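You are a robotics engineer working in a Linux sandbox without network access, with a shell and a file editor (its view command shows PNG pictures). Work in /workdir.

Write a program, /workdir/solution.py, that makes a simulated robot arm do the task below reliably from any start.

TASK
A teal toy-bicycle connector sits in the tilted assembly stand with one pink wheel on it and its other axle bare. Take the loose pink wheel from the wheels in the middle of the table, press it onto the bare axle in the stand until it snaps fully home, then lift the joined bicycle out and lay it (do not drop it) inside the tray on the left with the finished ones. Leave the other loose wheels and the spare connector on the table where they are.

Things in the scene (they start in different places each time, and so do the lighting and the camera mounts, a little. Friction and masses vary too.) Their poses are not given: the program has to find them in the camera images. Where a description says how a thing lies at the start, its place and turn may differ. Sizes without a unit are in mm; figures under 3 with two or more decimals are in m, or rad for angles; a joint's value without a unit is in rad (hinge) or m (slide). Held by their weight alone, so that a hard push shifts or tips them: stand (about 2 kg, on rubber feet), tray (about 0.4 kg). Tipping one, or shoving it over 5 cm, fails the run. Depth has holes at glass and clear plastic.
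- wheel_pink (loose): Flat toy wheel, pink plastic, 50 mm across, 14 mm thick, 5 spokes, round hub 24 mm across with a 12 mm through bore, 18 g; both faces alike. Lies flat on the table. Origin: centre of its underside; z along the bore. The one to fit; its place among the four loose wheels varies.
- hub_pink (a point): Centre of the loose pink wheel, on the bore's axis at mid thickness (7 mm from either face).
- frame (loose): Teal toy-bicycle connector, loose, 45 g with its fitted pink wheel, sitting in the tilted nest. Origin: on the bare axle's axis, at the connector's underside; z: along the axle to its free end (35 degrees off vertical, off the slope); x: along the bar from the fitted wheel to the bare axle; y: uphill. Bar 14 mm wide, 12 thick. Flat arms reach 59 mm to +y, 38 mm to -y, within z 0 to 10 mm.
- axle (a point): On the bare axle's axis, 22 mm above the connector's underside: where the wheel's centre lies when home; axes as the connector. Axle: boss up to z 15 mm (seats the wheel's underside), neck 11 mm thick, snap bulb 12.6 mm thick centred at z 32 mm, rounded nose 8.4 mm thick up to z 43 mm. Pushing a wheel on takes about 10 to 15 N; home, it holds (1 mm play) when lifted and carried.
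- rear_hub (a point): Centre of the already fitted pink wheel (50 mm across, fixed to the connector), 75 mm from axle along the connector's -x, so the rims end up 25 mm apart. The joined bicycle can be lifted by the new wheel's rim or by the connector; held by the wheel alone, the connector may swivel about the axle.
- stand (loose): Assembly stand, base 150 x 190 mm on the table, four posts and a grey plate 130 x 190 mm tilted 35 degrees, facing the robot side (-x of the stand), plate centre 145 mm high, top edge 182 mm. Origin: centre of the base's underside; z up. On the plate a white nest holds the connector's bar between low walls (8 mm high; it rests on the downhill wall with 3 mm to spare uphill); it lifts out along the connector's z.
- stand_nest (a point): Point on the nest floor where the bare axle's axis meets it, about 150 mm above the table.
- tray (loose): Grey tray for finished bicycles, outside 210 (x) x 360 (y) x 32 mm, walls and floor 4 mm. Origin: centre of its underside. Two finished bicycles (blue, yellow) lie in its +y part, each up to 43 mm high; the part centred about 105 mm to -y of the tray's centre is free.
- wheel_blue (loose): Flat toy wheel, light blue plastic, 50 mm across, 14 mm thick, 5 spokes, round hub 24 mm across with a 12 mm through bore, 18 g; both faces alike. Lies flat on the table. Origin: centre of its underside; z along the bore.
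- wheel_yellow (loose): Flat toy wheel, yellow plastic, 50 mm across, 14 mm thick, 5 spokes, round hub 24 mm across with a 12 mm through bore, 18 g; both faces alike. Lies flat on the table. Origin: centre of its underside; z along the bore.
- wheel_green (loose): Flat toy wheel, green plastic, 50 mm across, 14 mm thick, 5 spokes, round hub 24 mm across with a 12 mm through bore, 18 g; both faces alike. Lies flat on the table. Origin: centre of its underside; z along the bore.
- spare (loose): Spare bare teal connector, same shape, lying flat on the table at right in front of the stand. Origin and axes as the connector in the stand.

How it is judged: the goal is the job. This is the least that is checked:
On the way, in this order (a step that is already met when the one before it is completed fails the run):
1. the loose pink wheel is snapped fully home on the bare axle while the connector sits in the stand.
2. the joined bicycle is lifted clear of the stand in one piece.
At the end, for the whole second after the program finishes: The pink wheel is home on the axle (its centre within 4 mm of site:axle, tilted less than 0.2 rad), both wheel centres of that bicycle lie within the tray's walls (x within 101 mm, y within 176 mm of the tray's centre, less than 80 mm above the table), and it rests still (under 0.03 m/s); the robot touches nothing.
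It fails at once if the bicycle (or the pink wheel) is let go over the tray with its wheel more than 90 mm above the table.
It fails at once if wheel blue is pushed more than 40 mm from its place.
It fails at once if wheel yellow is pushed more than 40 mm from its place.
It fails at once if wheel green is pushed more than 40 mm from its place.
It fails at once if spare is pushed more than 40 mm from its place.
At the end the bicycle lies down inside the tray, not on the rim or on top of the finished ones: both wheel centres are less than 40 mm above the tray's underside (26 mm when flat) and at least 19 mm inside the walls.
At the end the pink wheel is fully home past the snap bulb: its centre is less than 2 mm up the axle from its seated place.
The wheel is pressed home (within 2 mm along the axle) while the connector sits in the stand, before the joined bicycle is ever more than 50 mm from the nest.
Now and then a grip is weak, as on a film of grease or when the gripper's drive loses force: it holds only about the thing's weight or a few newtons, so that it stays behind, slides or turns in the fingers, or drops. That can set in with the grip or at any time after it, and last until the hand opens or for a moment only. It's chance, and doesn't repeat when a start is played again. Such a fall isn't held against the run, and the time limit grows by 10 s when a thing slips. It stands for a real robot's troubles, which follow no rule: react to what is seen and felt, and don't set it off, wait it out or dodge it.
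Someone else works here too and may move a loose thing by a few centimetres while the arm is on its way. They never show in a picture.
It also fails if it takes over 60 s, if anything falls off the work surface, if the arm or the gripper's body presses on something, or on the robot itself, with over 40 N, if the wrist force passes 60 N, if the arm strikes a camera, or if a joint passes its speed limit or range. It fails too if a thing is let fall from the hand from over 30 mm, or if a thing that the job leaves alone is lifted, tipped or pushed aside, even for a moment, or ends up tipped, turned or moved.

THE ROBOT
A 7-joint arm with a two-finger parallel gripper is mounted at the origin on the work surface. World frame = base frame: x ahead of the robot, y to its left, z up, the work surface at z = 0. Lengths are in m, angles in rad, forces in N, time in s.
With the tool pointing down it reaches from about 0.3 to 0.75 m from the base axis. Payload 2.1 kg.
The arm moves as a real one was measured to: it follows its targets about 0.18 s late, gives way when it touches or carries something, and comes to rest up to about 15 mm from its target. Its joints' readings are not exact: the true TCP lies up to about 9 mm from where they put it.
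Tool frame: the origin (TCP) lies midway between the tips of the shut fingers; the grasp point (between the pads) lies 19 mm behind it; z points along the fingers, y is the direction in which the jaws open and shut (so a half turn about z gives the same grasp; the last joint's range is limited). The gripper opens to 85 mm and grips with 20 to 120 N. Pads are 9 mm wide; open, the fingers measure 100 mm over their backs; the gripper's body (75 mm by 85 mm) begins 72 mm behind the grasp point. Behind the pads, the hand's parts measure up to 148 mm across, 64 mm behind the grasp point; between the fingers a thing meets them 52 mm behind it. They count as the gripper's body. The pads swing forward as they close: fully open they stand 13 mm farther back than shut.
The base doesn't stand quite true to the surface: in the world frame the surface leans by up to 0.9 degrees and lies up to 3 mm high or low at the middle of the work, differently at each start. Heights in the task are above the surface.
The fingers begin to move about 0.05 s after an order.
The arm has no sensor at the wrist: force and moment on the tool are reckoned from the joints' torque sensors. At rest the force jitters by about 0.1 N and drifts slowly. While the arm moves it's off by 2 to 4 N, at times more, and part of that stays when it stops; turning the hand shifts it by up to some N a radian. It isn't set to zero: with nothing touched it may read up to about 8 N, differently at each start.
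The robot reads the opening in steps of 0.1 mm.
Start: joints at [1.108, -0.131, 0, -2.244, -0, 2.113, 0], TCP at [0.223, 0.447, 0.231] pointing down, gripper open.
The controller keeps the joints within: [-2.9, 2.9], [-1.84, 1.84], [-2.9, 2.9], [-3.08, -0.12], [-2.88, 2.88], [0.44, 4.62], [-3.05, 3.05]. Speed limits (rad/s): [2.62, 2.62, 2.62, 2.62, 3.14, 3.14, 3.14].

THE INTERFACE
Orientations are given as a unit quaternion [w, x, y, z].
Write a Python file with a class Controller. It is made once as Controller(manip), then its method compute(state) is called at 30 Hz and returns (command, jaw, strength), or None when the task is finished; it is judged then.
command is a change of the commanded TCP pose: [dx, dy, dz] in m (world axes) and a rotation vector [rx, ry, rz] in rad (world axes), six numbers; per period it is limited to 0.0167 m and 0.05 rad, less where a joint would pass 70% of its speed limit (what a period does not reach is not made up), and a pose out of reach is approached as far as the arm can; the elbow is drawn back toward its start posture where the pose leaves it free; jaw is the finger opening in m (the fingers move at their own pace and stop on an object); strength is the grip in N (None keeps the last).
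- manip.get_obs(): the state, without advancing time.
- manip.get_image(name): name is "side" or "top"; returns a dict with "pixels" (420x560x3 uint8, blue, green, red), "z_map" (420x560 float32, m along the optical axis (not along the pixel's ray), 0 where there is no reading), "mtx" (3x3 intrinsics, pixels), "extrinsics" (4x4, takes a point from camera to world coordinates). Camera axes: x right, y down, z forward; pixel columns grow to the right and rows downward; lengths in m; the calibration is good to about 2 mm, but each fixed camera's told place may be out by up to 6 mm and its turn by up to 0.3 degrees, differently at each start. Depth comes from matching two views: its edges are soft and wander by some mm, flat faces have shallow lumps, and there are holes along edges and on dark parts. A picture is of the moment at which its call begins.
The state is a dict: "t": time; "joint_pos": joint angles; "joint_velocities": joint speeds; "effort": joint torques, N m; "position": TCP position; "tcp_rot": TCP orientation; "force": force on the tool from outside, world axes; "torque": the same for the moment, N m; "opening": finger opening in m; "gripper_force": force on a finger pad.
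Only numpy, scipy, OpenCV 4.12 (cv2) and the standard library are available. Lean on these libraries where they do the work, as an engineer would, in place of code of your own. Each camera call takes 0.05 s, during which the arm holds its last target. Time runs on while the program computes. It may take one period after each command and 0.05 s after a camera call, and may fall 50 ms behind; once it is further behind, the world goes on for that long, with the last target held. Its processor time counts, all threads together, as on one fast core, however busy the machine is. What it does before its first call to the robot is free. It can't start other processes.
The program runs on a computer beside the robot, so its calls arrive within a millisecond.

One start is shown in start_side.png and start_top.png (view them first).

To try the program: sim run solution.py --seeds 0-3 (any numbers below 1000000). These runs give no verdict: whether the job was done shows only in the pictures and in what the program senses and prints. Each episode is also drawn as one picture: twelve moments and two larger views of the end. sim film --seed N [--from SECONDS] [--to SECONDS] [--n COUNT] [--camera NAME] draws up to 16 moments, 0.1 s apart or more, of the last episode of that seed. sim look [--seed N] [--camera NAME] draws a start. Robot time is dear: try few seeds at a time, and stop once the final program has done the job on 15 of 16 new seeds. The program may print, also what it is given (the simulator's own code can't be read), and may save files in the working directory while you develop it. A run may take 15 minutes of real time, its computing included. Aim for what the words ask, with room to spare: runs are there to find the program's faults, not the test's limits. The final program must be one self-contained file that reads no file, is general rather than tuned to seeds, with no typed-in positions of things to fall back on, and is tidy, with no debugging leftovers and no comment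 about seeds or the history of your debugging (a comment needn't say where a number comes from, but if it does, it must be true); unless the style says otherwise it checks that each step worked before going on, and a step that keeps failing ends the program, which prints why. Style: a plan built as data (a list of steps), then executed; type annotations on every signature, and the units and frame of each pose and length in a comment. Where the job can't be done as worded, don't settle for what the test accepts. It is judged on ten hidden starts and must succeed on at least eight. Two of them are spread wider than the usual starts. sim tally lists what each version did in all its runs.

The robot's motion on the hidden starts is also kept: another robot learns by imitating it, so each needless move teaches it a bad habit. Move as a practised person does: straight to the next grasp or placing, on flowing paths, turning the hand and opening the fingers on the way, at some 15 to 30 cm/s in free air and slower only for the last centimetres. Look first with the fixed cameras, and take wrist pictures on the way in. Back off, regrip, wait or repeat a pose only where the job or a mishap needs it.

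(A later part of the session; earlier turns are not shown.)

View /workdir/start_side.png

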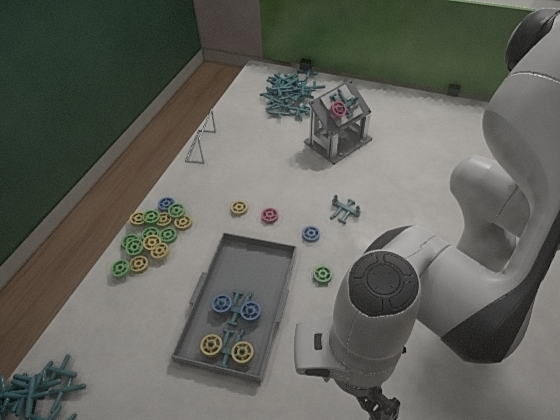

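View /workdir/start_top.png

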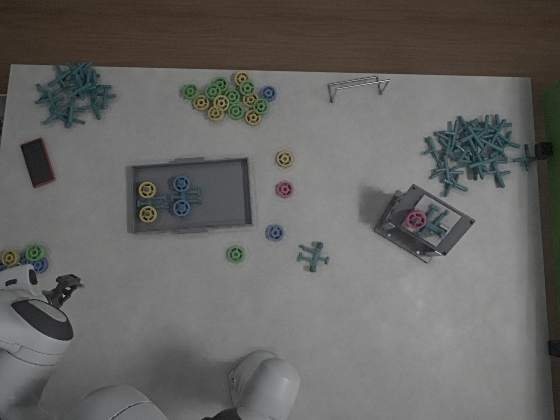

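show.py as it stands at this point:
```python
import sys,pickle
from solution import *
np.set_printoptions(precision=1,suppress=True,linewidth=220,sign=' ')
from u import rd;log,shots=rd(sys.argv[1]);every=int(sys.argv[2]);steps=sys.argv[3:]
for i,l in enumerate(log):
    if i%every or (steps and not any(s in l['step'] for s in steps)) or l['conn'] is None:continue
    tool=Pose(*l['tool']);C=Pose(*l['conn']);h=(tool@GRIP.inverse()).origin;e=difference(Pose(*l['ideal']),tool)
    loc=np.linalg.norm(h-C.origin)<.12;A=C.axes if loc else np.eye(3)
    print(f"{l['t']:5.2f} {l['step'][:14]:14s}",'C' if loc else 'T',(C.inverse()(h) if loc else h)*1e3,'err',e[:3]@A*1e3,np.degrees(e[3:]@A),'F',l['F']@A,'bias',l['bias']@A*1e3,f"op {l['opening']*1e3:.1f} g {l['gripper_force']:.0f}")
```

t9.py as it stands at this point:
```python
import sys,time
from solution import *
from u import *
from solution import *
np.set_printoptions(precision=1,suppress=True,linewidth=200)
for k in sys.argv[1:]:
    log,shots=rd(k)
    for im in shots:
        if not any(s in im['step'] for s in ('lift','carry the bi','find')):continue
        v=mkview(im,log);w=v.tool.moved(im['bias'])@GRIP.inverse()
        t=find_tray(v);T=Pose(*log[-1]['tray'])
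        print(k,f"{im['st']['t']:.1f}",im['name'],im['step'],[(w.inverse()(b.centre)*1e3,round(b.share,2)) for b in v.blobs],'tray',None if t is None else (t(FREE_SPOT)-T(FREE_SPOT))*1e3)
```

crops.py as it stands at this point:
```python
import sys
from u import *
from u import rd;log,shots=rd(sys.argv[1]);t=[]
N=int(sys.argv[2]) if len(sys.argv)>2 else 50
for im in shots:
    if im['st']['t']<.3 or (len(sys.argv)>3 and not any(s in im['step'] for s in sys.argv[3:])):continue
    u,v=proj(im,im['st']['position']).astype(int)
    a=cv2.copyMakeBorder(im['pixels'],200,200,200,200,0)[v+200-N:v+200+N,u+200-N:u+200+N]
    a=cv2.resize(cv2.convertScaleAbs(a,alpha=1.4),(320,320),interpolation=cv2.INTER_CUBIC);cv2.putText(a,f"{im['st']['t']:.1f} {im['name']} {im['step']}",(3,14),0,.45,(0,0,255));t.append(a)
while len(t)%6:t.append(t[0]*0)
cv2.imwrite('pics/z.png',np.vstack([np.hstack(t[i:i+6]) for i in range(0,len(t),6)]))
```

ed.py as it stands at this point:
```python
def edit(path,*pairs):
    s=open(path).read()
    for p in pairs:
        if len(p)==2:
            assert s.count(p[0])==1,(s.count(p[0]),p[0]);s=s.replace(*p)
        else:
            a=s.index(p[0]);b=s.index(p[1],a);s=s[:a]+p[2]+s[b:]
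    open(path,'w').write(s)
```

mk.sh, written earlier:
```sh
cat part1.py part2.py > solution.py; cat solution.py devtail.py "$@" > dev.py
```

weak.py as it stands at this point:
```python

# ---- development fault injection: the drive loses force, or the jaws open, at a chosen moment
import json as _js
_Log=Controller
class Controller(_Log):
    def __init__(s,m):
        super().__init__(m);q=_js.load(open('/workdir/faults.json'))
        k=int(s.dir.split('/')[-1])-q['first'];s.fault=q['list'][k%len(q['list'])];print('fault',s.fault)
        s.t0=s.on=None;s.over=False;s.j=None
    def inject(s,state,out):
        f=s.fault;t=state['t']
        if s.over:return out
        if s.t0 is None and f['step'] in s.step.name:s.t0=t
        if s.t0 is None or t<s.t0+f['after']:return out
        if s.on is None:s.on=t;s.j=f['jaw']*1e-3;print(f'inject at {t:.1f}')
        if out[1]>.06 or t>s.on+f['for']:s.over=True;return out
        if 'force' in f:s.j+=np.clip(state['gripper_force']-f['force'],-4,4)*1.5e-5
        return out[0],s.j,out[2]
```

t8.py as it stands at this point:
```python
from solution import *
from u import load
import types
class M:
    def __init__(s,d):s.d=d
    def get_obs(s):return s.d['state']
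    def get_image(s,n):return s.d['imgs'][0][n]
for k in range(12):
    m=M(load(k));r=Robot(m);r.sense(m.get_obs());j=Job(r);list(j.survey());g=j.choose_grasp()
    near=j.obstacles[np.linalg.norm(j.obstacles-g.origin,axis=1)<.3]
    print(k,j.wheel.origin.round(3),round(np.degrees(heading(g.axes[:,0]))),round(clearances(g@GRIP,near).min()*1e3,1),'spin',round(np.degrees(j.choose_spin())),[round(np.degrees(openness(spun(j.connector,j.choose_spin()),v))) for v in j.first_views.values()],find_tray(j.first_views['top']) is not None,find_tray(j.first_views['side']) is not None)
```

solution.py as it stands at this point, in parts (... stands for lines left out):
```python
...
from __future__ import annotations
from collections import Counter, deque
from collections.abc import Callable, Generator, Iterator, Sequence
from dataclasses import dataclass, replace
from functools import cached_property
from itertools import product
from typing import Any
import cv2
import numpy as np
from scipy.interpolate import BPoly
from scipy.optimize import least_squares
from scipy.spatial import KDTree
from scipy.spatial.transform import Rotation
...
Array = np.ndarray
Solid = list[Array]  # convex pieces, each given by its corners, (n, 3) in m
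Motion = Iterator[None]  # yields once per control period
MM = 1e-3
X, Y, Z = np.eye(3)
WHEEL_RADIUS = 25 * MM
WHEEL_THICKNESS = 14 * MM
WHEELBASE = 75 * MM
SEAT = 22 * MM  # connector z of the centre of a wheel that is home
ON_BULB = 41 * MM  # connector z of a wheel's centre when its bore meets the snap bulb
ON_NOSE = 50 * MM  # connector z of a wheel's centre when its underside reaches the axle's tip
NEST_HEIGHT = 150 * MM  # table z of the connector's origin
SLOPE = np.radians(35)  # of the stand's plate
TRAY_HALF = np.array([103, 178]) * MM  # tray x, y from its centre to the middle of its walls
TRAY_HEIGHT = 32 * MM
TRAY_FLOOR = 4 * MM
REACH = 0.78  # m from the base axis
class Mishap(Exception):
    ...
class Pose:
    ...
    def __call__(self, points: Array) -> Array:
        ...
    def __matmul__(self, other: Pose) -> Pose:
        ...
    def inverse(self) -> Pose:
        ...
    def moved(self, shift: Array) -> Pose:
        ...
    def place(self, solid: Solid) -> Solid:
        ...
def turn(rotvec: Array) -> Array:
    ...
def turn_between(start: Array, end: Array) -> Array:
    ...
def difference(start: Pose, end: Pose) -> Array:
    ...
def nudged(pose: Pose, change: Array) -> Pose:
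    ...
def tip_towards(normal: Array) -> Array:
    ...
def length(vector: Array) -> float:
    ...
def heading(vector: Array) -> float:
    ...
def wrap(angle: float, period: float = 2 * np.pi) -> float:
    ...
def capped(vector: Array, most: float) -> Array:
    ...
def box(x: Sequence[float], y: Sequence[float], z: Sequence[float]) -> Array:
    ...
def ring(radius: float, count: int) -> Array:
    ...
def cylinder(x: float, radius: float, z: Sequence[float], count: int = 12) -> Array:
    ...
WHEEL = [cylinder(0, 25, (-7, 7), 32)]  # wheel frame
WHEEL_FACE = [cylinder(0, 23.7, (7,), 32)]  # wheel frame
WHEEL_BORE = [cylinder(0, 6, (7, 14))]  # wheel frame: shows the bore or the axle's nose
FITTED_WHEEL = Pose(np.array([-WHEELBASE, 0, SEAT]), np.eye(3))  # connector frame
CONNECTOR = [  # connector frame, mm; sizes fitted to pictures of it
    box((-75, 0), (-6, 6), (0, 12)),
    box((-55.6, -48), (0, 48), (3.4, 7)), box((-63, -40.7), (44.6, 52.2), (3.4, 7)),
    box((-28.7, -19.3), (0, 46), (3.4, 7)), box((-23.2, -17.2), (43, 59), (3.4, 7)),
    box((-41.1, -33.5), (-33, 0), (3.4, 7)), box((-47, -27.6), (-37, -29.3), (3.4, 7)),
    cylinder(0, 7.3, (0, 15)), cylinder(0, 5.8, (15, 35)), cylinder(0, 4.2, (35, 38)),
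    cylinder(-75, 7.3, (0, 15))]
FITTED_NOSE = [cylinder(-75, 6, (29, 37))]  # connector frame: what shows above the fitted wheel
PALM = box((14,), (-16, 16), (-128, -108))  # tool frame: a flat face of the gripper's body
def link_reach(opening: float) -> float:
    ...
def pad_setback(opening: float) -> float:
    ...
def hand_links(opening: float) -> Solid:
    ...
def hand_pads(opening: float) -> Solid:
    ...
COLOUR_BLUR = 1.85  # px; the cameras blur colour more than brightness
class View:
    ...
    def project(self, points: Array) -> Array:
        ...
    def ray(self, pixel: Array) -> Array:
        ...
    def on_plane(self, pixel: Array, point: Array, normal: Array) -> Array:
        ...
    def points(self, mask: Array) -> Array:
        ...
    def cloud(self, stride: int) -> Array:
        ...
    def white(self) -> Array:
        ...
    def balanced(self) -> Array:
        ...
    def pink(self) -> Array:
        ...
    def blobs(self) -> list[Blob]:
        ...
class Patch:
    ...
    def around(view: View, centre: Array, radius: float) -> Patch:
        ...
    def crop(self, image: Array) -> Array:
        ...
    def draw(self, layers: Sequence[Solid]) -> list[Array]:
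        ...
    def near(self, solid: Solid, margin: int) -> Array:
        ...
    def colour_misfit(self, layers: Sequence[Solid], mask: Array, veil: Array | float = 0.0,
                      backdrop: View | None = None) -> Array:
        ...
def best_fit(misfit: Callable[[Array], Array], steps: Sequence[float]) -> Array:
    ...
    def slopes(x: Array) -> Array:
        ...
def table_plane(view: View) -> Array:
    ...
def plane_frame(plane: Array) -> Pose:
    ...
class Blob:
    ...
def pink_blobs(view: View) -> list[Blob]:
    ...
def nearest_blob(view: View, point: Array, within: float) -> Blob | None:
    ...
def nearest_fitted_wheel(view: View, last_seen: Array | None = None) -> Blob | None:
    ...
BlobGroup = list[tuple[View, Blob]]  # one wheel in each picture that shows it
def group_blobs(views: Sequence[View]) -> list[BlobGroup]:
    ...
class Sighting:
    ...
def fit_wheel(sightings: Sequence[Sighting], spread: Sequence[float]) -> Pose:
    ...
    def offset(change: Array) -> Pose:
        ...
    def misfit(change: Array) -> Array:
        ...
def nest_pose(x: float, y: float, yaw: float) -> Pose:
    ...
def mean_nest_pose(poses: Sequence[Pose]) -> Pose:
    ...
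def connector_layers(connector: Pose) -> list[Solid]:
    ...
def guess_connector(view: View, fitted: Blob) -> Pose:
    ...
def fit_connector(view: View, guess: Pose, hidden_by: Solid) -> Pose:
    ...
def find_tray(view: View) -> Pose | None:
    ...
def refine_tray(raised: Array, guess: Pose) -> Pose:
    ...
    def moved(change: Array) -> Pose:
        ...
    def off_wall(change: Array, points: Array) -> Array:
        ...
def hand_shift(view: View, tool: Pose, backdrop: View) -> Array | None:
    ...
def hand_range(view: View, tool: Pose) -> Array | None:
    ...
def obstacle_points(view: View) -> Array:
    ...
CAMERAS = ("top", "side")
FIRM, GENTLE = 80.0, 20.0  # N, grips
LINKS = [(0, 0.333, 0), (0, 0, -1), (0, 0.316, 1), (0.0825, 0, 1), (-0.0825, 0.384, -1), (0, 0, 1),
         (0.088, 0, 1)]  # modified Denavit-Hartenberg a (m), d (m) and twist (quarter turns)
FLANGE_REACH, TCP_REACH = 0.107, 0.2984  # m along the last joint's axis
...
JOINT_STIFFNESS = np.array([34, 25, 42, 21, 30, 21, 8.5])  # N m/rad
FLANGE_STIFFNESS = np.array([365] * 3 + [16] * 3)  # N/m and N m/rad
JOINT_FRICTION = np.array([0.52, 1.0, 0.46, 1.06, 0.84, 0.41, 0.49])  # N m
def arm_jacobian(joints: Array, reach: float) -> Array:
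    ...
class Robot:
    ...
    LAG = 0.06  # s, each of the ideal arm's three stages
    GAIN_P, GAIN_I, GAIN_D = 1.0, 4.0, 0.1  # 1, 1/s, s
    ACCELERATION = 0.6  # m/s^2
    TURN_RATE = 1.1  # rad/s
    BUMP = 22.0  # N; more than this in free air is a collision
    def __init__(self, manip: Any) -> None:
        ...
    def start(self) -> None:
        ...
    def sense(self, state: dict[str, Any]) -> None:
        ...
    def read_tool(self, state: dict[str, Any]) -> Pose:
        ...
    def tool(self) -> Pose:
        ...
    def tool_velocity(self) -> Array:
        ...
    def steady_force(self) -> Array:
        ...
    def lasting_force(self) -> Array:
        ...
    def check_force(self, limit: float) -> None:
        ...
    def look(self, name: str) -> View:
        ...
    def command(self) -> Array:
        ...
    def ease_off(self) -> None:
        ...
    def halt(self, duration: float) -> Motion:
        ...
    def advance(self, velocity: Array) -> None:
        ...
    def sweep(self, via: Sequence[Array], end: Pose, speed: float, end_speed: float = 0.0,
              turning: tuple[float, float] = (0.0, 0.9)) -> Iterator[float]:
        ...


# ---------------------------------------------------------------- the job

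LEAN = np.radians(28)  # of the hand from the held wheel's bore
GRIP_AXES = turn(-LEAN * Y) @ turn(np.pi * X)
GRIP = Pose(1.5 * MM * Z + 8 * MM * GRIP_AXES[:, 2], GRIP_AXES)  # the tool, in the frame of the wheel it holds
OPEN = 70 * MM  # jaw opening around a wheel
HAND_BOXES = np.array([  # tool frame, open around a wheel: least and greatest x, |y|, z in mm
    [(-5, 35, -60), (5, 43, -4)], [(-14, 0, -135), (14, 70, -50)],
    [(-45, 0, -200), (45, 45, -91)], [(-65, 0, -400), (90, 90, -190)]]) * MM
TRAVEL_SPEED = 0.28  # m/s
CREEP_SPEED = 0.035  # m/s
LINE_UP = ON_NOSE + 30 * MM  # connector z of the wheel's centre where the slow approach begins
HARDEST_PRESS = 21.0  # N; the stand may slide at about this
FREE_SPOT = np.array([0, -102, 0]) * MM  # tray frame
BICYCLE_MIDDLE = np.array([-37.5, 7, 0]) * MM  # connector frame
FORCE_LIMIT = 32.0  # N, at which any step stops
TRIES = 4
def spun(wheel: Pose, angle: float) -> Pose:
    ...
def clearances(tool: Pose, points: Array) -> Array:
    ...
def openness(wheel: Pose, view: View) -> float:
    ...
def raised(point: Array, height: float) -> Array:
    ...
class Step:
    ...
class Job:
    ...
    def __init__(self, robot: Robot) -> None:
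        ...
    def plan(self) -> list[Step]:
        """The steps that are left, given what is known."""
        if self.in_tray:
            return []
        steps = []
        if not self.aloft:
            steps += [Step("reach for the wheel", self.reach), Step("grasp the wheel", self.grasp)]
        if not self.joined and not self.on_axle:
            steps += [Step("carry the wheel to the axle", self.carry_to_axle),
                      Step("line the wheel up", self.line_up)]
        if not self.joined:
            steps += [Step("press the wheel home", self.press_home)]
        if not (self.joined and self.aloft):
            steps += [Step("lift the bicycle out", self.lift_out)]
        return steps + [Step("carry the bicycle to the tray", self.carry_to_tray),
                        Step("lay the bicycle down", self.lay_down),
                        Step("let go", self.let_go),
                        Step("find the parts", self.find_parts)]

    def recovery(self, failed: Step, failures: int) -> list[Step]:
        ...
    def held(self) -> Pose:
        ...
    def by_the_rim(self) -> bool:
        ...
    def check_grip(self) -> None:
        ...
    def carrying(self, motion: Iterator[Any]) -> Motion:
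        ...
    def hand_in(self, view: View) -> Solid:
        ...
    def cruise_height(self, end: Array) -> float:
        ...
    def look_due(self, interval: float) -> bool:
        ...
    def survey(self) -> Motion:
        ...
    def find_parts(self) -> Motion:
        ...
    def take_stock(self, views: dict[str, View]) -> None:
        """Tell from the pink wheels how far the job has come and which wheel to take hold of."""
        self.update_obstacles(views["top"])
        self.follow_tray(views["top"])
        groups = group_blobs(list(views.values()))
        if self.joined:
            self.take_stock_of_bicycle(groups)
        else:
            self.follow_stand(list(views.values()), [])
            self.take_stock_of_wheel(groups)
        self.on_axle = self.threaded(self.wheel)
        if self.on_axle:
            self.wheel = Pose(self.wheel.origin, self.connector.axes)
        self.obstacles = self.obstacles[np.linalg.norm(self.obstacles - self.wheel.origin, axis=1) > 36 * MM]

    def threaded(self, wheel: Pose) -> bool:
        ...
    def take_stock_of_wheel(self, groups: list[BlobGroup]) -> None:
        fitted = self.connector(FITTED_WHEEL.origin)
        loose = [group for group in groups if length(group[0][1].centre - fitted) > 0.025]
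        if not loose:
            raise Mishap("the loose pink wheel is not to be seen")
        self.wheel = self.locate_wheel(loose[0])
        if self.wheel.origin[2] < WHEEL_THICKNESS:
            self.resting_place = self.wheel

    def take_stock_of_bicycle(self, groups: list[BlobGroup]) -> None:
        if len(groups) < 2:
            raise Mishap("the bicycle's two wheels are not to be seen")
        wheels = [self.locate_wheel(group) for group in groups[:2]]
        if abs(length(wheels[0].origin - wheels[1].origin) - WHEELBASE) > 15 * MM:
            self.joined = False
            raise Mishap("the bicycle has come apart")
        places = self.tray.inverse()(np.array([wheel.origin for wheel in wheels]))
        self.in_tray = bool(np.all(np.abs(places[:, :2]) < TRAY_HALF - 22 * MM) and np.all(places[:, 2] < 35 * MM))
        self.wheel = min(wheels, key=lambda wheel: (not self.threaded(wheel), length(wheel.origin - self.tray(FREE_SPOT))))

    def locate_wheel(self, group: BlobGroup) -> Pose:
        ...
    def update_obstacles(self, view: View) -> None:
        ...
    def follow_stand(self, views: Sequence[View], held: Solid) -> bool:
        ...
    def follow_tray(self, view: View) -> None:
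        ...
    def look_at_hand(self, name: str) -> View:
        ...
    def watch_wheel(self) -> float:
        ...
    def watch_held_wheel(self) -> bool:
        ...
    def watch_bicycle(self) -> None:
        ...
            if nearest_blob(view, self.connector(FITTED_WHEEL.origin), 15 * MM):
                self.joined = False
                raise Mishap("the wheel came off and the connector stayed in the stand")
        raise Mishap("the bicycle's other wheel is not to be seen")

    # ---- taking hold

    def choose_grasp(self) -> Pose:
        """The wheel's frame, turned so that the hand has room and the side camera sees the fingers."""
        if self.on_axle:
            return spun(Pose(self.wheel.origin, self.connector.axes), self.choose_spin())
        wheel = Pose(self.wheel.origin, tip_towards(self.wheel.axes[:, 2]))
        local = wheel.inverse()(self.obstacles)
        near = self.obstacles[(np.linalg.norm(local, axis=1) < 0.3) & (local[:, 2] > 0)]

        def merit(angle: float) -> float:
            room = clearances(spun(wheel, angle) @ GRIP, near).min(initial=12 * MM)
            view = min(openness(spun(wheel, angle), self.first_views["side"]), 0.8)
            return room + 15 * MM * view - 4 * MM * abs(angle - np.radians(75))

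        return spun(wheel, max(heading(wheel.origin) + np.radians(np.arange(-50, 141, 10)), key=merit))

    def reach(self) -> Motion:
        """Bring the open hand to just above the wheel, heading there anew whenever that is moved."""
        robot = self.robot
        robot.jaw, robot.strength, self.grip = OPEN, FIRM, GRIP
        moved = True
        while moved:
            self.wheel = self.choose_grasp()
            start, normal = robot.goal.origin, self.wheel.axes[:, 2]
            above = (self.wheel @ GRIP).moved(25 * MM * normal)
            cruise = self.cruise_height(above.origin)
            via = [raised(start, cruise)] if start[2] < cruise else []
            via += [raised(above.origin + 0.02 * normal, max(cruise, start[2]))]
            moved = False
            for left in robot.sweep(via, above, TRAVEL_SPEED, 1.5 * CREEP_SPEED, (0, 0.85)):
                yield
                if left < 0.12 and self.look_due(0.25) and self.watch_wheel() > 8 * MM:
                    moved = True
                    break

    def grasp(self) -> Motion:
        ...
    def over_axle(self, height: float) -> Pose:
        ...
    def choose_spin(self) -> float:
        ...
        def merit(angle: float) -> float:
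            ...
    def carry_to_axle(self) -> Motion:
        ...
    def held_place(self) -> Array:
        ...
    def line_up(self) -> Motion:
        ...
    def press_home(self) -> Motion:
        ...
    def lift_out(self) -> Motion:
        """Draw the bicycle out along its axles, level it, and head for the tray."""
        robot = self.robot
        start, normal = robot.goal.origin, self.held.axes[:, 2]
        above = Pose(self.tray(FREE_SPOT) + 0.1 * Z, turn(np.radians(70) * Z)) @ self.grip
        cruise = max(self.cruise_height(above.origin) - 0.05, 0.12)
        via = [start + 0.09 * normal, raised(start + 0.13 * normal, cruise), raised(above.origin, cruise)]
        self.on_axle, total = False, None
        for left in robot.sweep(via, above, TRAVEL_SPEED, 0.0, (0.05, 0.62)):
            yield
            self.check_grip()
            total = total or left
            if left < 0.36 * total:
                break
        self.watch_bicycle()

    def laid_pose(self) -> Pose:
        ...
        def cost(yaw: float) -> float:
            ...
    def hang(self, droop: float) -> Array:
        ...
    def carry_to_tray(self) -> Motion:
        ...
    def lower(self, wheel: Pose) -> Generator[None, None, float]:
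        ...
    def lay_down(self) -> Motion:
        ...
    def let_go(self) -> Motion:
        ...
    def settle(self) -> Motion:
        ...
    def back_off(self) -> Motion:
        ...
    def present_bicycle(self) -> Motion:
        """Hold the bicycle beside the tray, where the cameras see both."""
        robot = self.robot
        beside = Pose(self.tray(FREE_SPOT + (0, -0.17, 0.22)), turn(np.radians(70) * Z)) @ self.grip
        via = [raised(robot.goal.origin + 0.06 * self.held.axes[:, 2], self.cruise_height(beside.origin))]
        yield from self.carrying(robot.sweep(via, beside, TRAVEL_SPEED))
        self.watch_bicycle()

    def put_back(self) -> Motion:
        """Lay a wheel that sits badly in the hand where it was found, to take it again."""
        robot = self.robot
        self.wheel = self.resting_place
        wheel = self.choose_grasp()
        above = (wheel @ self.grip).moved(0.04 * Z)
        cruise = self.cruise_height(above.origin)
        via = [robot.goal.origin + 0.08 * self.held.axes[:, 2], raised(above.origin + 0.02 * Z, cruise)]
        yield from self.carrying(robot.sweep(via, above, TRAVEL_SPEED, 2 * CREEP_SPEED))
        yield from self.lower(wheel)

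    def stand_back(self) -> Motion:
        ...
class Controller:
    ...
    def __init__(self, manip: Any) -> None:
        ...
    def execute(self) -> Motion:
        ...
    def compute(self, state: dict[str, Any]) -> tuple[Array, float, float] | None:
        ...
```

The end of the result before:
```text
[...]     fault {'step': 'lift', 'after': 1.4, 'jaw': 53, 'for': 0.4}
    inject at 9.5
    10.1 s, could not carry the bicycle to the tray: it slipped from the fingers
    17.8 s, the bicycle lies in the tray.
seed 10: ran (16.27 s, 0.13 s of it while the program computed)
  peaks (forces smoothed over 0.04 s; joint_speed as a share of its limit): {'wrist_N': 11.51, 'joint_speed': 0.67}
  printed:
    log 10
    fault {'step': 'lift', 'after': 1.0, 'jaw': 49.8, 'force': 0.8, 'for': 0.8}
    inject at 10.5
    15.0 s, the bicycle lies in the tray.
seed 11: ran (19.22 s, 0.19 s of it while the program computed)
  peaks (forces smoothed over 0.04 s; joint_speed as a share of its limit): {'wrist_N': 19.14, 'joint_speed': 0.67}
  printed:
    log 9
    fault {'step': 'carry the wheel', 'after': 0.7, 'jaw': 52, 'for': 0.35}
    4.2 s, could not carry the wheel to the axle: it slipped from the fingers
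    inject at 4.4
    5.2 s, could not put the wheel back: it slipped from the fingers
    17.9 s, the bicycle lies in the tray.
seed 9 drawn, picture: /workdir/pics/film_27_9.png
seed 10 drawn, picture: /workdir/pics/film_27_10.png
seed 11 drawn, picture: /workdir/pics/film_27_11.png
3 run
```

```bash
cd /workdir && export OPENBLAS_NUM_THREADS=1 && python3 show.py 9 2 | awk '$1>3.4 && $1<5.8' | cut -c1-175;  python3 show.py 10 3 | awk '$1>10.3 && $1<12' | cut -c1-175; python3 t9.py 10 11; python3 crops.py 11 50 lift carry find; cp pics/z.png pics/z2.png; python3 crops.py 10 50 lift carry find
```

View /workdir/pics/film_27_9.png

View /workdir/pics/z.png

```text
 3.46 grasp the whee T [ 440.3   68.9    8.1] err [-0.7  0.4  0.1] [ 0.  -0.1  0.3] F [-0.9  0.3 -2.3] bias [-0.1  3.4  3.1] op 70.0 g 0
 3.52 grasp the whee T [ 440.1   69.3    7.3] err [-0.9  0.8 -0.2] [ 0.1 -0.   0.3] F [-1.5  0.5 -2.2] bias [-0.1  3.4  3.1] op 64.0 g 0
 3.59 grasp the whee T [ 440.4   69.3    6.9] err [-0.6  0.8 -0.3] [ 0.1 -0.   0.2] F [ 0.8 -0.6  0.3] bias [-0.1  3.4  3.1] op 54.1 g 2
 3.66 grasp the whee T [ 443.6   68.2    8.3] err [ 2.7 -0.2  1.2] [-0.1 -0.4  0. ] F [-5.  -1.3  4.2] bias [-0.1  3.4  3.1] op 46.3 g 85
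 3.73 carry the whee T [ 443.5   68.3    8.3] err [ 2.5 -0.2  1.2] [-0.1 -0.3 -0. ] F [-2.7 -1.3  4. ] bias [-0.1  3.4  3.1] op 46.2 g 84
 3.79 carry the whee T [ 443.5   68.3    8.3] err [ 2.5 -0.2  1.1] [-0.2 -0.3  0. ] F [-0.9  0.2  2.4] bias [-0.1  3.4  3.1] op 46.1 g 82
 3.86 carry the whee T [ 443.5   68.4    8.3] err [ 2.5 -0.1  0.3] [-0.2 -0.3  0. ] F [-0.8  0.  -1.6] bias [-0.1  3.4  3.1] op 47.6 g 47
 3.92 carry the whee T [ 442.2   68.9    8.4] err [ 1.2  0.5 -2. ] [-0.1 -0.   0. ] F [-1.6  0.2 -3.3] bias [-0.1  3.4  3.1] op 49.7 g 5
 3.99 carry the whee T [ 441.3   70.4   10.8] err [ 0.3  2.3 -3.8] [ 0.3  0.2  0. ] F [-1.   0.2 -3.5] bias [-0.1  3.4  3.1] op 50.0 g 1
 4.06 carry the whee T [ 442.4   72.    17.1] err [ 1.5  4.7 -4.1] [ 0.8  0.  -0.1] F [-2.4 -0.3 -3.3] bias [-0.1  3.4  3.1] op 49.9 g 1
 4.12 carry the whee T [ 444.1   72.4   26.6] err [ 3.3  6.4 -3.7] [ 1.2 -0.2 -0.1] F [-2.2  0.3 -2.4] bias [-0.1  3.4  3.1] op 43.0 g 0
 4.19 carry the whee T [ 445.7   70.8   38.9] err [ 5.   7.5 -2.8] [ 1.4 -0.3  0. ] F [-1.5  0.2 -3.7] bias [-0.1  3.4  3.1] op 27.1 g 0
 4.26 carry the whee T [ 447.2   66.9   53.6] err [ 6.7  7.1 -0.5] [ 1.4 -0.5  0.2] F [-1.6  1.1 -1.9] bias [-0.1  3.4  3.1] op 10.8 g 0
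 4.33 carry the whee T [ 447.9   60.5   67.1] err [ 7.6  4.   2.5] [ 1.  -0.6  0.2] F [-1.4 -1.3 -1. ] bias [-0.1  3.4  3.1] op 0.2 g 0
 4.39 carry the whee T [ 446.6   53.3   74.9] err [ 6.4 -0.9  3. ] [ 0.3 -0.4  0.3] F [-0.3 -1.3 -0.3] bias [-0.1  3.4  3.1] op 0.0 g 0
 4.46 carry the whee T [ 444.    48.4   77. ] err [ 3.8 -4.4  1. ] [-0.3 -0.1  0.3] F [-0.4 -1.3 -0.8] bias [-0.1  3.4  3.1] op 0.0 g 0
 4.53 put the wheel  T [ 441.1   47.8   76.9] err [ 1.  -4.4 -1.2] [-0.6  0.1  0.3] F [-0.2  0.  -1.7] bias [-0.1  3.4  3.1] op 6.0 g 0
 4.59 put the wheel  T [ 438.4   49.7   76.7] err [-1.8 -2.1 -2.5] [-0.6  0.3  0.5] F [-0.5 -0.4 -1.8] bias [-0.1  3.4  3.1] op 15.9 g 0
 4.66 put the wheel  T [ 437.1   50.8   77. ] err [-3.  -0.8 -3.5] [-0.5  0.3  0.5] F [-0.5 -0.2 -2. ] bias [-0.1  3.4  3.1] op 25.9 g 0
 4.72 put the wheel  T [ 438.1   51.2   79.1] err [-2.  -0.4 -3.9] [-0.3  0.2  0.1] F [ 0.5 -0.9 -2.7] bias [-0.1  3.4  3.1] op 35.9 g 0
 4.79 put the wheel  T [ 438.8   51.9   83.4] err [-1.3  0.2 -4. ] [-0.1  0.   0.2] F [-0.1  0.3 -2.9] bias [-0.1  3.4  3.1] op 45.9 g 0
 4.86 put the wheel  T [ 438.7   53.4   90.1] err [-1.5  1.1 -3.7] [ 0.1  0.1  0.1] F [-0.7  0.1 -2.3] bias [-0.1  3.4  3.1] op 50.5 g 0
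 4.92 put the wheel  T [ 439.    55.    98.4] err [-1.4  1.  -0.6] [ 0.3  0.1 -0.1] F [-1.5  0.9 -0.8] bias [-0.1  3.4  3.1] op 41.1 g 0
 4.99 put the wheel  T [ 440.6   56.2  102.7] err [-0.3 -0.5  3.9] [ 0.3 -0.1 -0. ] F [-0.5  0.5 -0.1] bias [-0.1  3.4  3.1] op 31.1 g 0
 5.06 put the wheel  T [ 440.4   58.3  100.1] err [-0.9 -1.2  6.4] [ 0.4  0.3 -0.3] F [-0.7 -0.5  0.3] bias [-0.1  3.4  3.1] op 21.1 g 0
 5.12 put the wheel  T [ 440.3   60.6   92.7] err [-1.5 -1.3  6.9] [ 0.3  0.5 -0.5] F [-2.4 -0.3 -1.3] bias [-0.1  3.4  3.1] op 11.1 g 0
 5.19 put the wheel  T [ 441.2   62.    83.7] err [-0.9 -1.9  6.8] [-0.1  0.4 -0.5] F [-1.4 -0.2 -1.5] bias [-0.1  3.4  3.1] op 1.3 g 0
 5.26 put the wheel  T [ 441.5   62.5   75.1] err [-0.8 -2.8  6.6] [-0.6  0.2 -0.4] F [-1.  -0.1 -1.5] bias [-0.1  3.4  3.1] op 0.0 g 0
 5.33 put the wheel  T [ 441.4   63.5   68.2] err [-1.  -2.8  5.9] [-0.7  0.2 -0.4] F [-2.2 -0.1 -2.7] bias [-0.1  3.4  3.1] op 0.0 g 0
 5.39 put the wheel  T [ 441.    65.    63.3] err [-1.5 -1.8  4.8] [-0.6  0.3 -0.4] F [-2.   0.1 -1.7] bias [-0.1  3.4  3.1] op 0.0 g 0
 5.46 put the wheel  T [ 440.6   66.2   60. ] err [-2.  -0.9  3.5] [-0.3  0.3 -0.4] F [-2.3 -0.8 -1.8] bias [-0.1  3.4  3.1] op 0.0 g 0
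 5.53 put the wheel  T [ 440.4   66.8   57.6] err [-2.2 -0.4  2.1] [-0.1  0.3 -0.4] F [-1.9 -0.7 -2. ] bias [-0.1  3.4  3.1] op 0.0 g 0
 5.59 let things set T [ 440.3   67.1   56. ] err [-2.3 -0.2  1. ] [ 0.   0.3 -0.4] F [-2.2 -1.  -1.8] bias [-0.1  3.4  3.1] op 0.0 g 0
 5.66 let things set T [ 440.3   67.4   55.2] err [-2.3  0.2  0.3] [ 0.1  0.3 -0.4] F [-1.7 -0.7 -1.4] bias [-0.1  3.4  3.1] op 6.0 g 0
 5.72 let things set T [ 440.7   67.5   54.9] err [-2.   0.2  0.1] [ 0.1  0.3 -0.3] F [-1.6 -1.  -1.4] bias [-0.1  3.4  3.1] op 15.9 g 0
 5.79 let things set T [ 441.2   67.3   54.8] err [-1.5  0.   0.1] [-0.   0.2 -0.1] F [-1.4 -1.  -1. ] bias [-0.1  3.4  3.1] op 25.9 g 0
10.33 lift the bicyc T [ 477.1 -219.6  243.7] err [ 5.3 -2.2  6.3] [ 0.5 -0.5  1.1] F [ 1.3  2.9  0.9] bias [ 1.6  4.8  3.6] op 46.1 g 82
10.43 lift the bicyc T [ 477.3 -187.8  244.9] err [ 3.6  2.1  4.2] [ 0.4 -0.1  1.3] F [ 0.3  3.9  0.1] bias [ 1.6  4.8  3.6] op 46.1 g 82
10.53 lift the bicyc T [ 477.9 -159.   245.7] err [ 1.4  3.2  3.1] [ 0.4 -0.1  1.2] F [ 0.9  3.2 -0. ] bias [ 1.6  4.8  3.6] op 47.6 g 48
10.63 lift the bicyc T [ 479.9 -131.2  246.1] err [-0.   3.3  2.7] [ 0.7 -0.3  1.1] F [ 1.   3.   0.8] bias [ 1.6  4.8  3.6] op 50.0 g 4
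10.73 lift the bicyc T [ 481.6 -104.   245.1] err [-2.2  2.7  1.7] [ 0.7 -0.1  1.1] F [ 1.4  3.5  1.6] bias [ 1.6  4.8  3.6] op 50.2 g 2
10.83 lift the bicyc T [484.5 -76.9 243.8] err [-3.4  2.1  1.1] [ 0.6 -0.   1. ] F [ 0.1  2.1  2.1] bias [ 1.6  4.8  3.6] op 50.2 g 2
10.93 lift the bicyc T [487.1 -49.9 241. ] err [-5.2  1.5 -0.3] [ 0.6  0.1  0.8] F [-0.   3.1  1.4] bias [ 1.6  4.8  3.6] op 50.3 g 1
11.03 lift the bicyc T [489.9 -23.7 238.7] err [-6.9  0.1 -0.6] [ 0.3  0.1  0.7] F [-1.4  2.   0.1] bias [ 1.6  4.8  3.6] op 50.3 g 1
11.13 lift the bicyc T [ 494.8    2.5  237.7] err [-6.6 -1.2  0.8] [ 0.2 -0.   0.5] F [ 1.2  3.7  2.2] bias [ 1.6  4.8  3.6] op 50.3 g 1
11.23 lift the bicyc T [ 500.5   29.2  235.4] err [-5.6 -1.9  1.6] [ 0.2 -0.   0.4] F [ 0.8  2.1  0.4] bias [ 1.6  4.8  3.6] op 50.3 g 1
11.33 lift the bicyc T [ 506.3   56.   231.7] err [-4.7 -2.4  1.5] [ 0.3  0.1  0.3] F [ 1.2  2.6  1.6] bias [ 1.6  4.8  3.6] op 50.3 g 1
11.48 carry the bicy T [ 515.1   96.3  224.7] err [-3.4 -3.7  1.1] [ 0.5  0.2  0.1] F [ 1.9  2.9  2.7] bias [ 1.6  4.8  3.6] op 45.9 g 83
11.58 carry the bicy T [ 519.1  119.4  220. ] err [-4.2 -3.9  1.1] [ 0.4  0.3 -0.1] F [ 1.   1.8  1.3] bias [ 1.6  4.8  3.6] op 45.9 g 83
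11.68 carry the bicy T [ 525.3  143.3  213.9] err [-5.1 -7.   2.2] [-0.2  0.2 -0.4] F [ 0.2  1.7  0.8] bias [ 1.6  4.8  3.6] op 45.9 g 83
11.78 carry the bicy T [ 532.5  172.2  206.2] err [-6.2 -4.6  3.3] [-0.7  0.  -0.4] F [ 1.2  4.1  0.6] bias [ 1.6  4.8  3.6] op 45.9 g 83
11.88 carry the bicy T [ 540.3  199.9  197.4] err [-7.2 -2.1  4.7] [-0.9 -0.1 -0.3] F [-0.3  4.2  2.2] bias [ 1.6  4.8  3.6] op 45.9 g 83
11.98 carry the bicy T [ 549.5  224.6  187.3] err [-7.2 -1.3  6.2] [-0.9 -0.3 -0.3] F [ 1.2  4.6  0.6] bias [ 1.6  4.8  3.6] op 45.9 g 83
10 11.4 side lift the bicycle out [(array([ 0.9, -0.1, -1.6]), np.float64(0.92)), (array([-6.8, 76.8, -9.8]), np.float64(1.07))] tray [-2.2 -1.9  0. ]
10 12.7 side carry the bicycle to the tray [(array([-1.2,  0.2, -4.5]), np.float64(1.07)), (array([ -7.2,  78.8, -11.7]), np.float64(1.26))] tray None
10 14.8 top find the parts [] tray None
10 14.9 side find the parts [(array([ -1.7,   4.9, -67.4]), np.float64(1.23)), (array([ -7.7,  80.7, -71.1]), np.float64(1.28))] tray None
11 9.7 side lift the bicycle out [(array([ -6.7,  -3.8, -14.2]), np.float64(1.08)), (array([-42. ,  64.6, -17.9]), np.float64(1.04))] tray [-0.5 -0.9  0. ]
11 11.0 top find the parts [] tray None
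11 11.0 side find the parts [(array([-102.6,  -37.5, -118. ]), np.float64(1.09)), (array([-141.8,   29.7, -121.6]), np.float64(1.07))] tray [-1.6  0.3  0. ]
11 15.1 side lift the bicycle out [(array([-5.5, -2.8, -8.7]), np.float64(1.02)), (array([ 20.2,  68.8, -11.3]), np.float64(1.13))] tray None
11 16.0 side carry the bicycle to the tray [(array([-2. ,  0.8, -7.7]), np.float64(1.17)), (array([ 21.9,  72.3, -15.2]), np.float64(1.23))] tray None
11 17.7 top find the parts [] tray None
11 17.7 side find the parts [(array([ -3.3,  -1. , -75.5]), np.float64(1.27)), (array([ 24.1,  70.3, -75.9]), np.float64(1.23))] tray [-1.7  0.7  0. ]
```

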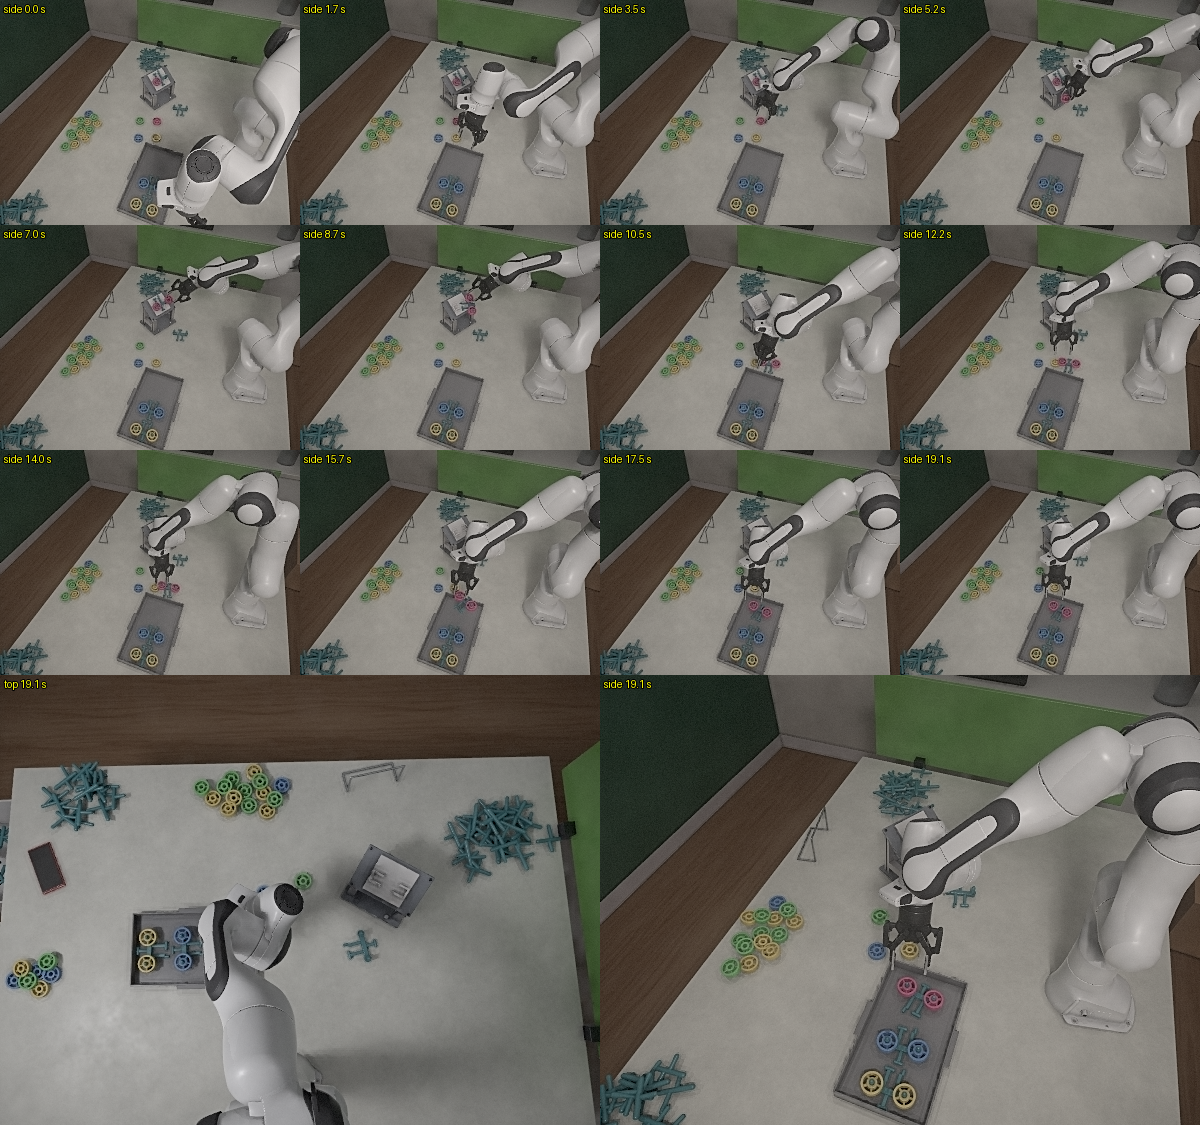

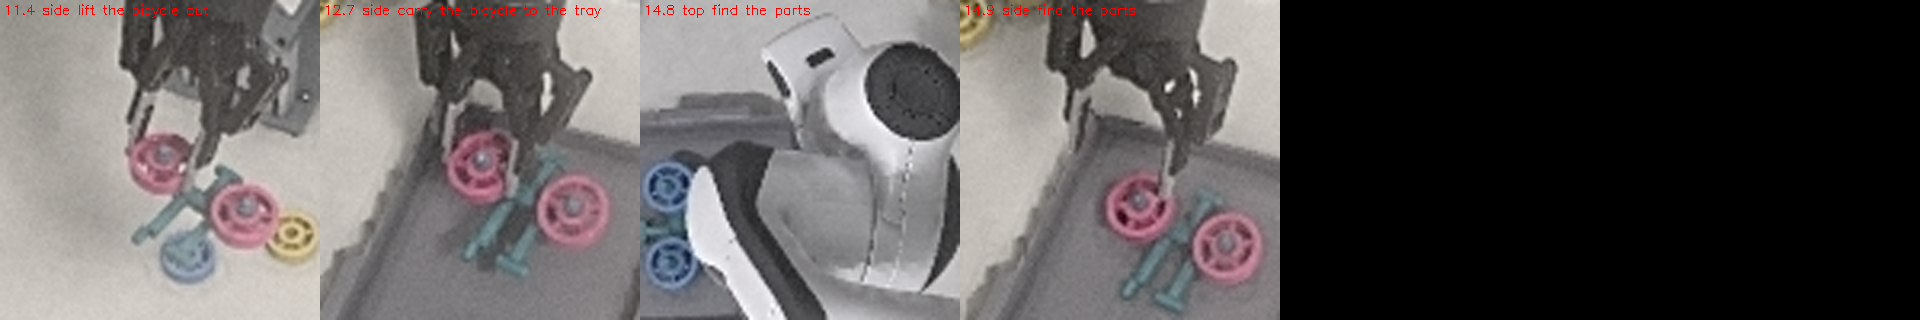

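```bash
cd /workdir && export OPENBLAS_NUM_THREADS=1 && python3 - <<'E'
from ed import edit
edit('weak.py',("        if 'force' in f:","        s.j+=f.get('ramp',0)*1e-3\n        if state['opening']<.04:s.over=True;return out\n        if 'force' in f:"))
edit('part2.py',
("        self.obstacles = self.obstacles[np.linalg.norm(self.obstacles - self.wheel.origin, axis=1) > 36 * MM]\n",""),
("        self.wheel = self.locate_wheel(loose[0])\n","        self.wheel = self.locate_wheel(loose[0])\n        self.disregard(self.wheel)\n"),
("        self.wheel = min(wheels, key=lambda wheel: (not self.threaded(wheel), length(wheel.origin - self.tray(FREE_SPOT))))\n",
"""        for wheel in wheels:
            self.disregard(wheel)
        self.wheel = max(wheels, key=lambda wheel: (self.threaded(wheel), self.grasp_merit(self.choose_grasp(wheel))))

    def disregard(self, wheel: Pose) -> None:
        \"\"\"Take a wheel's own points out of the obstacles.\"\"\"
        self.obstacles = self.obstacles[np.linalg.norm(self.obstacles - wheel.origin, axis=1) > 36 * MM]
"""),
("    def choose_grasp(self)","    def reach(self)",'''    def grasp_merit(self, wheel: Pose) -> float:
        """How good it is to take a wheel with its frame so turned: the hand has room and the side camera sees it."""
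        local = wheel.inverse()(self.obstacles)
        near = self.obstacles[(np.linalg.norm(local, axis=1) < 0.3) & (local[:, 2] > 0)]
        room = clearances(wheel @ GRIP, near).min(initial=12 * MM)
        view = min(openness(wheel, self.first_views["side"]), 0.8)
        return room + 15 * MM * view - 4 * MM * abs(wrap(heading(wheel.axes[:, 0]) - heading(wheel.origin)) - HAND_YAW)

    def choose_grasp(self, wheel: Pose) -> Pose:
        """A wheel's frame, turned about the bore to suit the hand."""
        if self.threaded(wheel):
            return spun(Pose(wheel.origin, self.connector.axes), self.choose_spin())
        wheel = Pose(wheel.origin, tip_towards(wheel.axes[:, 2]))
        angles = heading(wheel.origin) + np.radians(np.arange(-45, 146, 10))
        return max((spun(wheel, angle) for angle in angles), key=self.grasp_merit)

'''),
("            self.wheel = self.choose_grasp()\n","            self.wheel = self.choose_grasp(self.wheel)\n"),
("        self.wheel = self.resting_place\n        wheel = self.choose_grasp()\n","        wheel = self.choose_grasp(self.resting_place)\n"),
("        if self.on_axle:\n            self.wheel = Pose(self.wheel.origin, self.connector.axes)\n",""),
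("OPEN = 70 * MM","HAND_YAW = np.radians(75)  # the preferred heading of the fingers over the table: towards the side camera\nOPEN = 70 * MM"),
("0.1 * Z, turn(np.radians(70) * Z))","0.1 * Z, turn(HAND_YAW * Z))"),
("0.22)), turn(np.radians(70) * Z))","0.22)), turn(HAND_YAW * Z))"),
)
E
sh mk.sh weak.py; python3 t8.py 2>&1 | tail -3; sed -i 's/j.choose_grasp()/j.choose_grasp(j.wheel)/' t8.py; python3 -c "
import time;t=time.time();exec(open('t8.py').read());print(time.time()-t)"
```

```text
    m=M(load(k));r=Robot(m);r.sense(m.get_obs());j=Job(r);list(j.survey());g=j.choose_grasp()
                                                                             ~~~~~~~~~~~~~~^^
TypeError: Job.choose_grasp() missing 1 required positional argument: 'wheel'
0 [0.429 0.034 0.007] 80 28.0 spin 160 [40, 46] True True
1 [ 0.484 -0.001  0.007] 75 18.8 spin 180 [45, 73] True False
2 [ 0.481 -0.127  0.007] 60 34.1 spin 170 [40, 59] True True
3 [0.435 0.044 0.007] 81 33.7 spin 180 [53, 80] True True
4 [0.645 0.061 0.007] 80 20.6 spin 150 [40, 49] True True
5 [0.524 0.039 0.007] 79 33.4 spin 180 [43, 68] True False
6 [ 0.543 -0.114  0.007] 53 12.9 spin 180 [43, 66] True True
7 [ 0.512 -0.109  0.007] 63 18.4 spin 180 [40, 62] True True
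8 [0.422 0.04  0.007] 80 31.2 spin 180 [39, 66] True True
9 [ 0.469 -0.08   0.007] 55 29.1 spin 180 [40, 61] True True
10 [0.492 0.089 0.007] 85 27.2 spin 180 [47, 75] True True
11 [0.443 0.068 0.007] 84 52.1 spin 170 [37, 45] True True
5.09206223487854
```

```bash
cd /workdir && export OPENBLAS_NUM_THREADS=1 && python3 - <<'E'
import time
exec(open('t8.py').read().replace('range(12)','range(6,7)'))
t=time.time();j.choose_grasp(j.wheel);print(time.time()-t,len(j.obstacles))
E
cat > faults.json <<'E'
{"first":12,"list":[{"step":"carry the wheel","after":0.65,"jaw":50.2,"ramp":0.1,"for":0.6},{"step":"lift","after":0.7,"jaw":50.3,"ramp":0.03,"for":1.5},{"step":"carry the bicycle","after":0.0,"jaw":50.4,"ramp":0.04,"for":1.2}]}
E
sim run dev.py --seeds 12-14
```

```text
6 [ 0.543 -0.114  0.007] 53 12.9 spin 180 [43, 66] True True
0.013290166854858398 7518
seed 12: ran (27.19 s, 0.31 s of it while the program computed)
  peaks (forces smoothed over 0.04 s; joint_speed as a share of its limit): {'wrist_N': 15.27, 'joint_speed': 0.63}
  printed:
    log 13
    fault {'step': 'lift', 'after': 0.7, 'jaw': 50.3, 'ramp': 0.03, 'for': 1.5}
    inject at 8.6
    10.3 s, could not carry the bicycle to the tray: it slipped from the fingers
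    11.2 s, could not find the parts: the bicycle's two wheels are not to be seen
    17.1 s, could not grasp the wheel: the fingers did not close on the wheel's rim
    25.9 s, the bicycle lies in the tray.
seed 13: ran (22.18 s, 0.28 s of it while the program computed)
  peaks (forces smoothed over 0.04 s; joint_speed as a share of its limit): {'wrist_N': 26.41, 'joint_speed': 0.65}; upsets: ['wheel_pink was moved 32 mm at 1.9 s']
  printed:
    log 14
    fault {'step': 'carry the bicycle', 'after': 0.0, 'jaw': 50.4, 'ramp': 0.04, 'for': 1.2}
    inject at 10.1
    11.3 s, could not carry the bicycle to the tray: the bicycle's other wheel is not to be seen
    11.7 s, could not look at the bicycle: it slipped from the fingers
    14.3 s, could not grasp the wheel: a finger came down on something
    20.9 s, the bicycle lies in the tray.
seed 14: ran (20.08 s, 0.22 s of it while the program computed)
  peaks (forces smoothed over 0.04 s; joint_speed as a share of its limit): {'wrist_N': 9.86, 'joint_speed': 0.46}
  printed:
    log 12
    fault {'step': 'carry the wheel', 'after': 0.65, 'jaw': 50.2, 'ramp': 0.1, 'for': 0.6}
    inject at 4.8
    5.6 s, could not carry the wheel to the axle: it slipped from the fingers
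    18.8 s, the bicycle lies in the tray.
seed 12 drawn, picture: /workdir/pics/film_30_12.png
seed 13 drawn, picture: /workdir/pics/film_30_13.png
seed 14 drawn, picture: /workdir/pics/film_30_14.png
3 run
```

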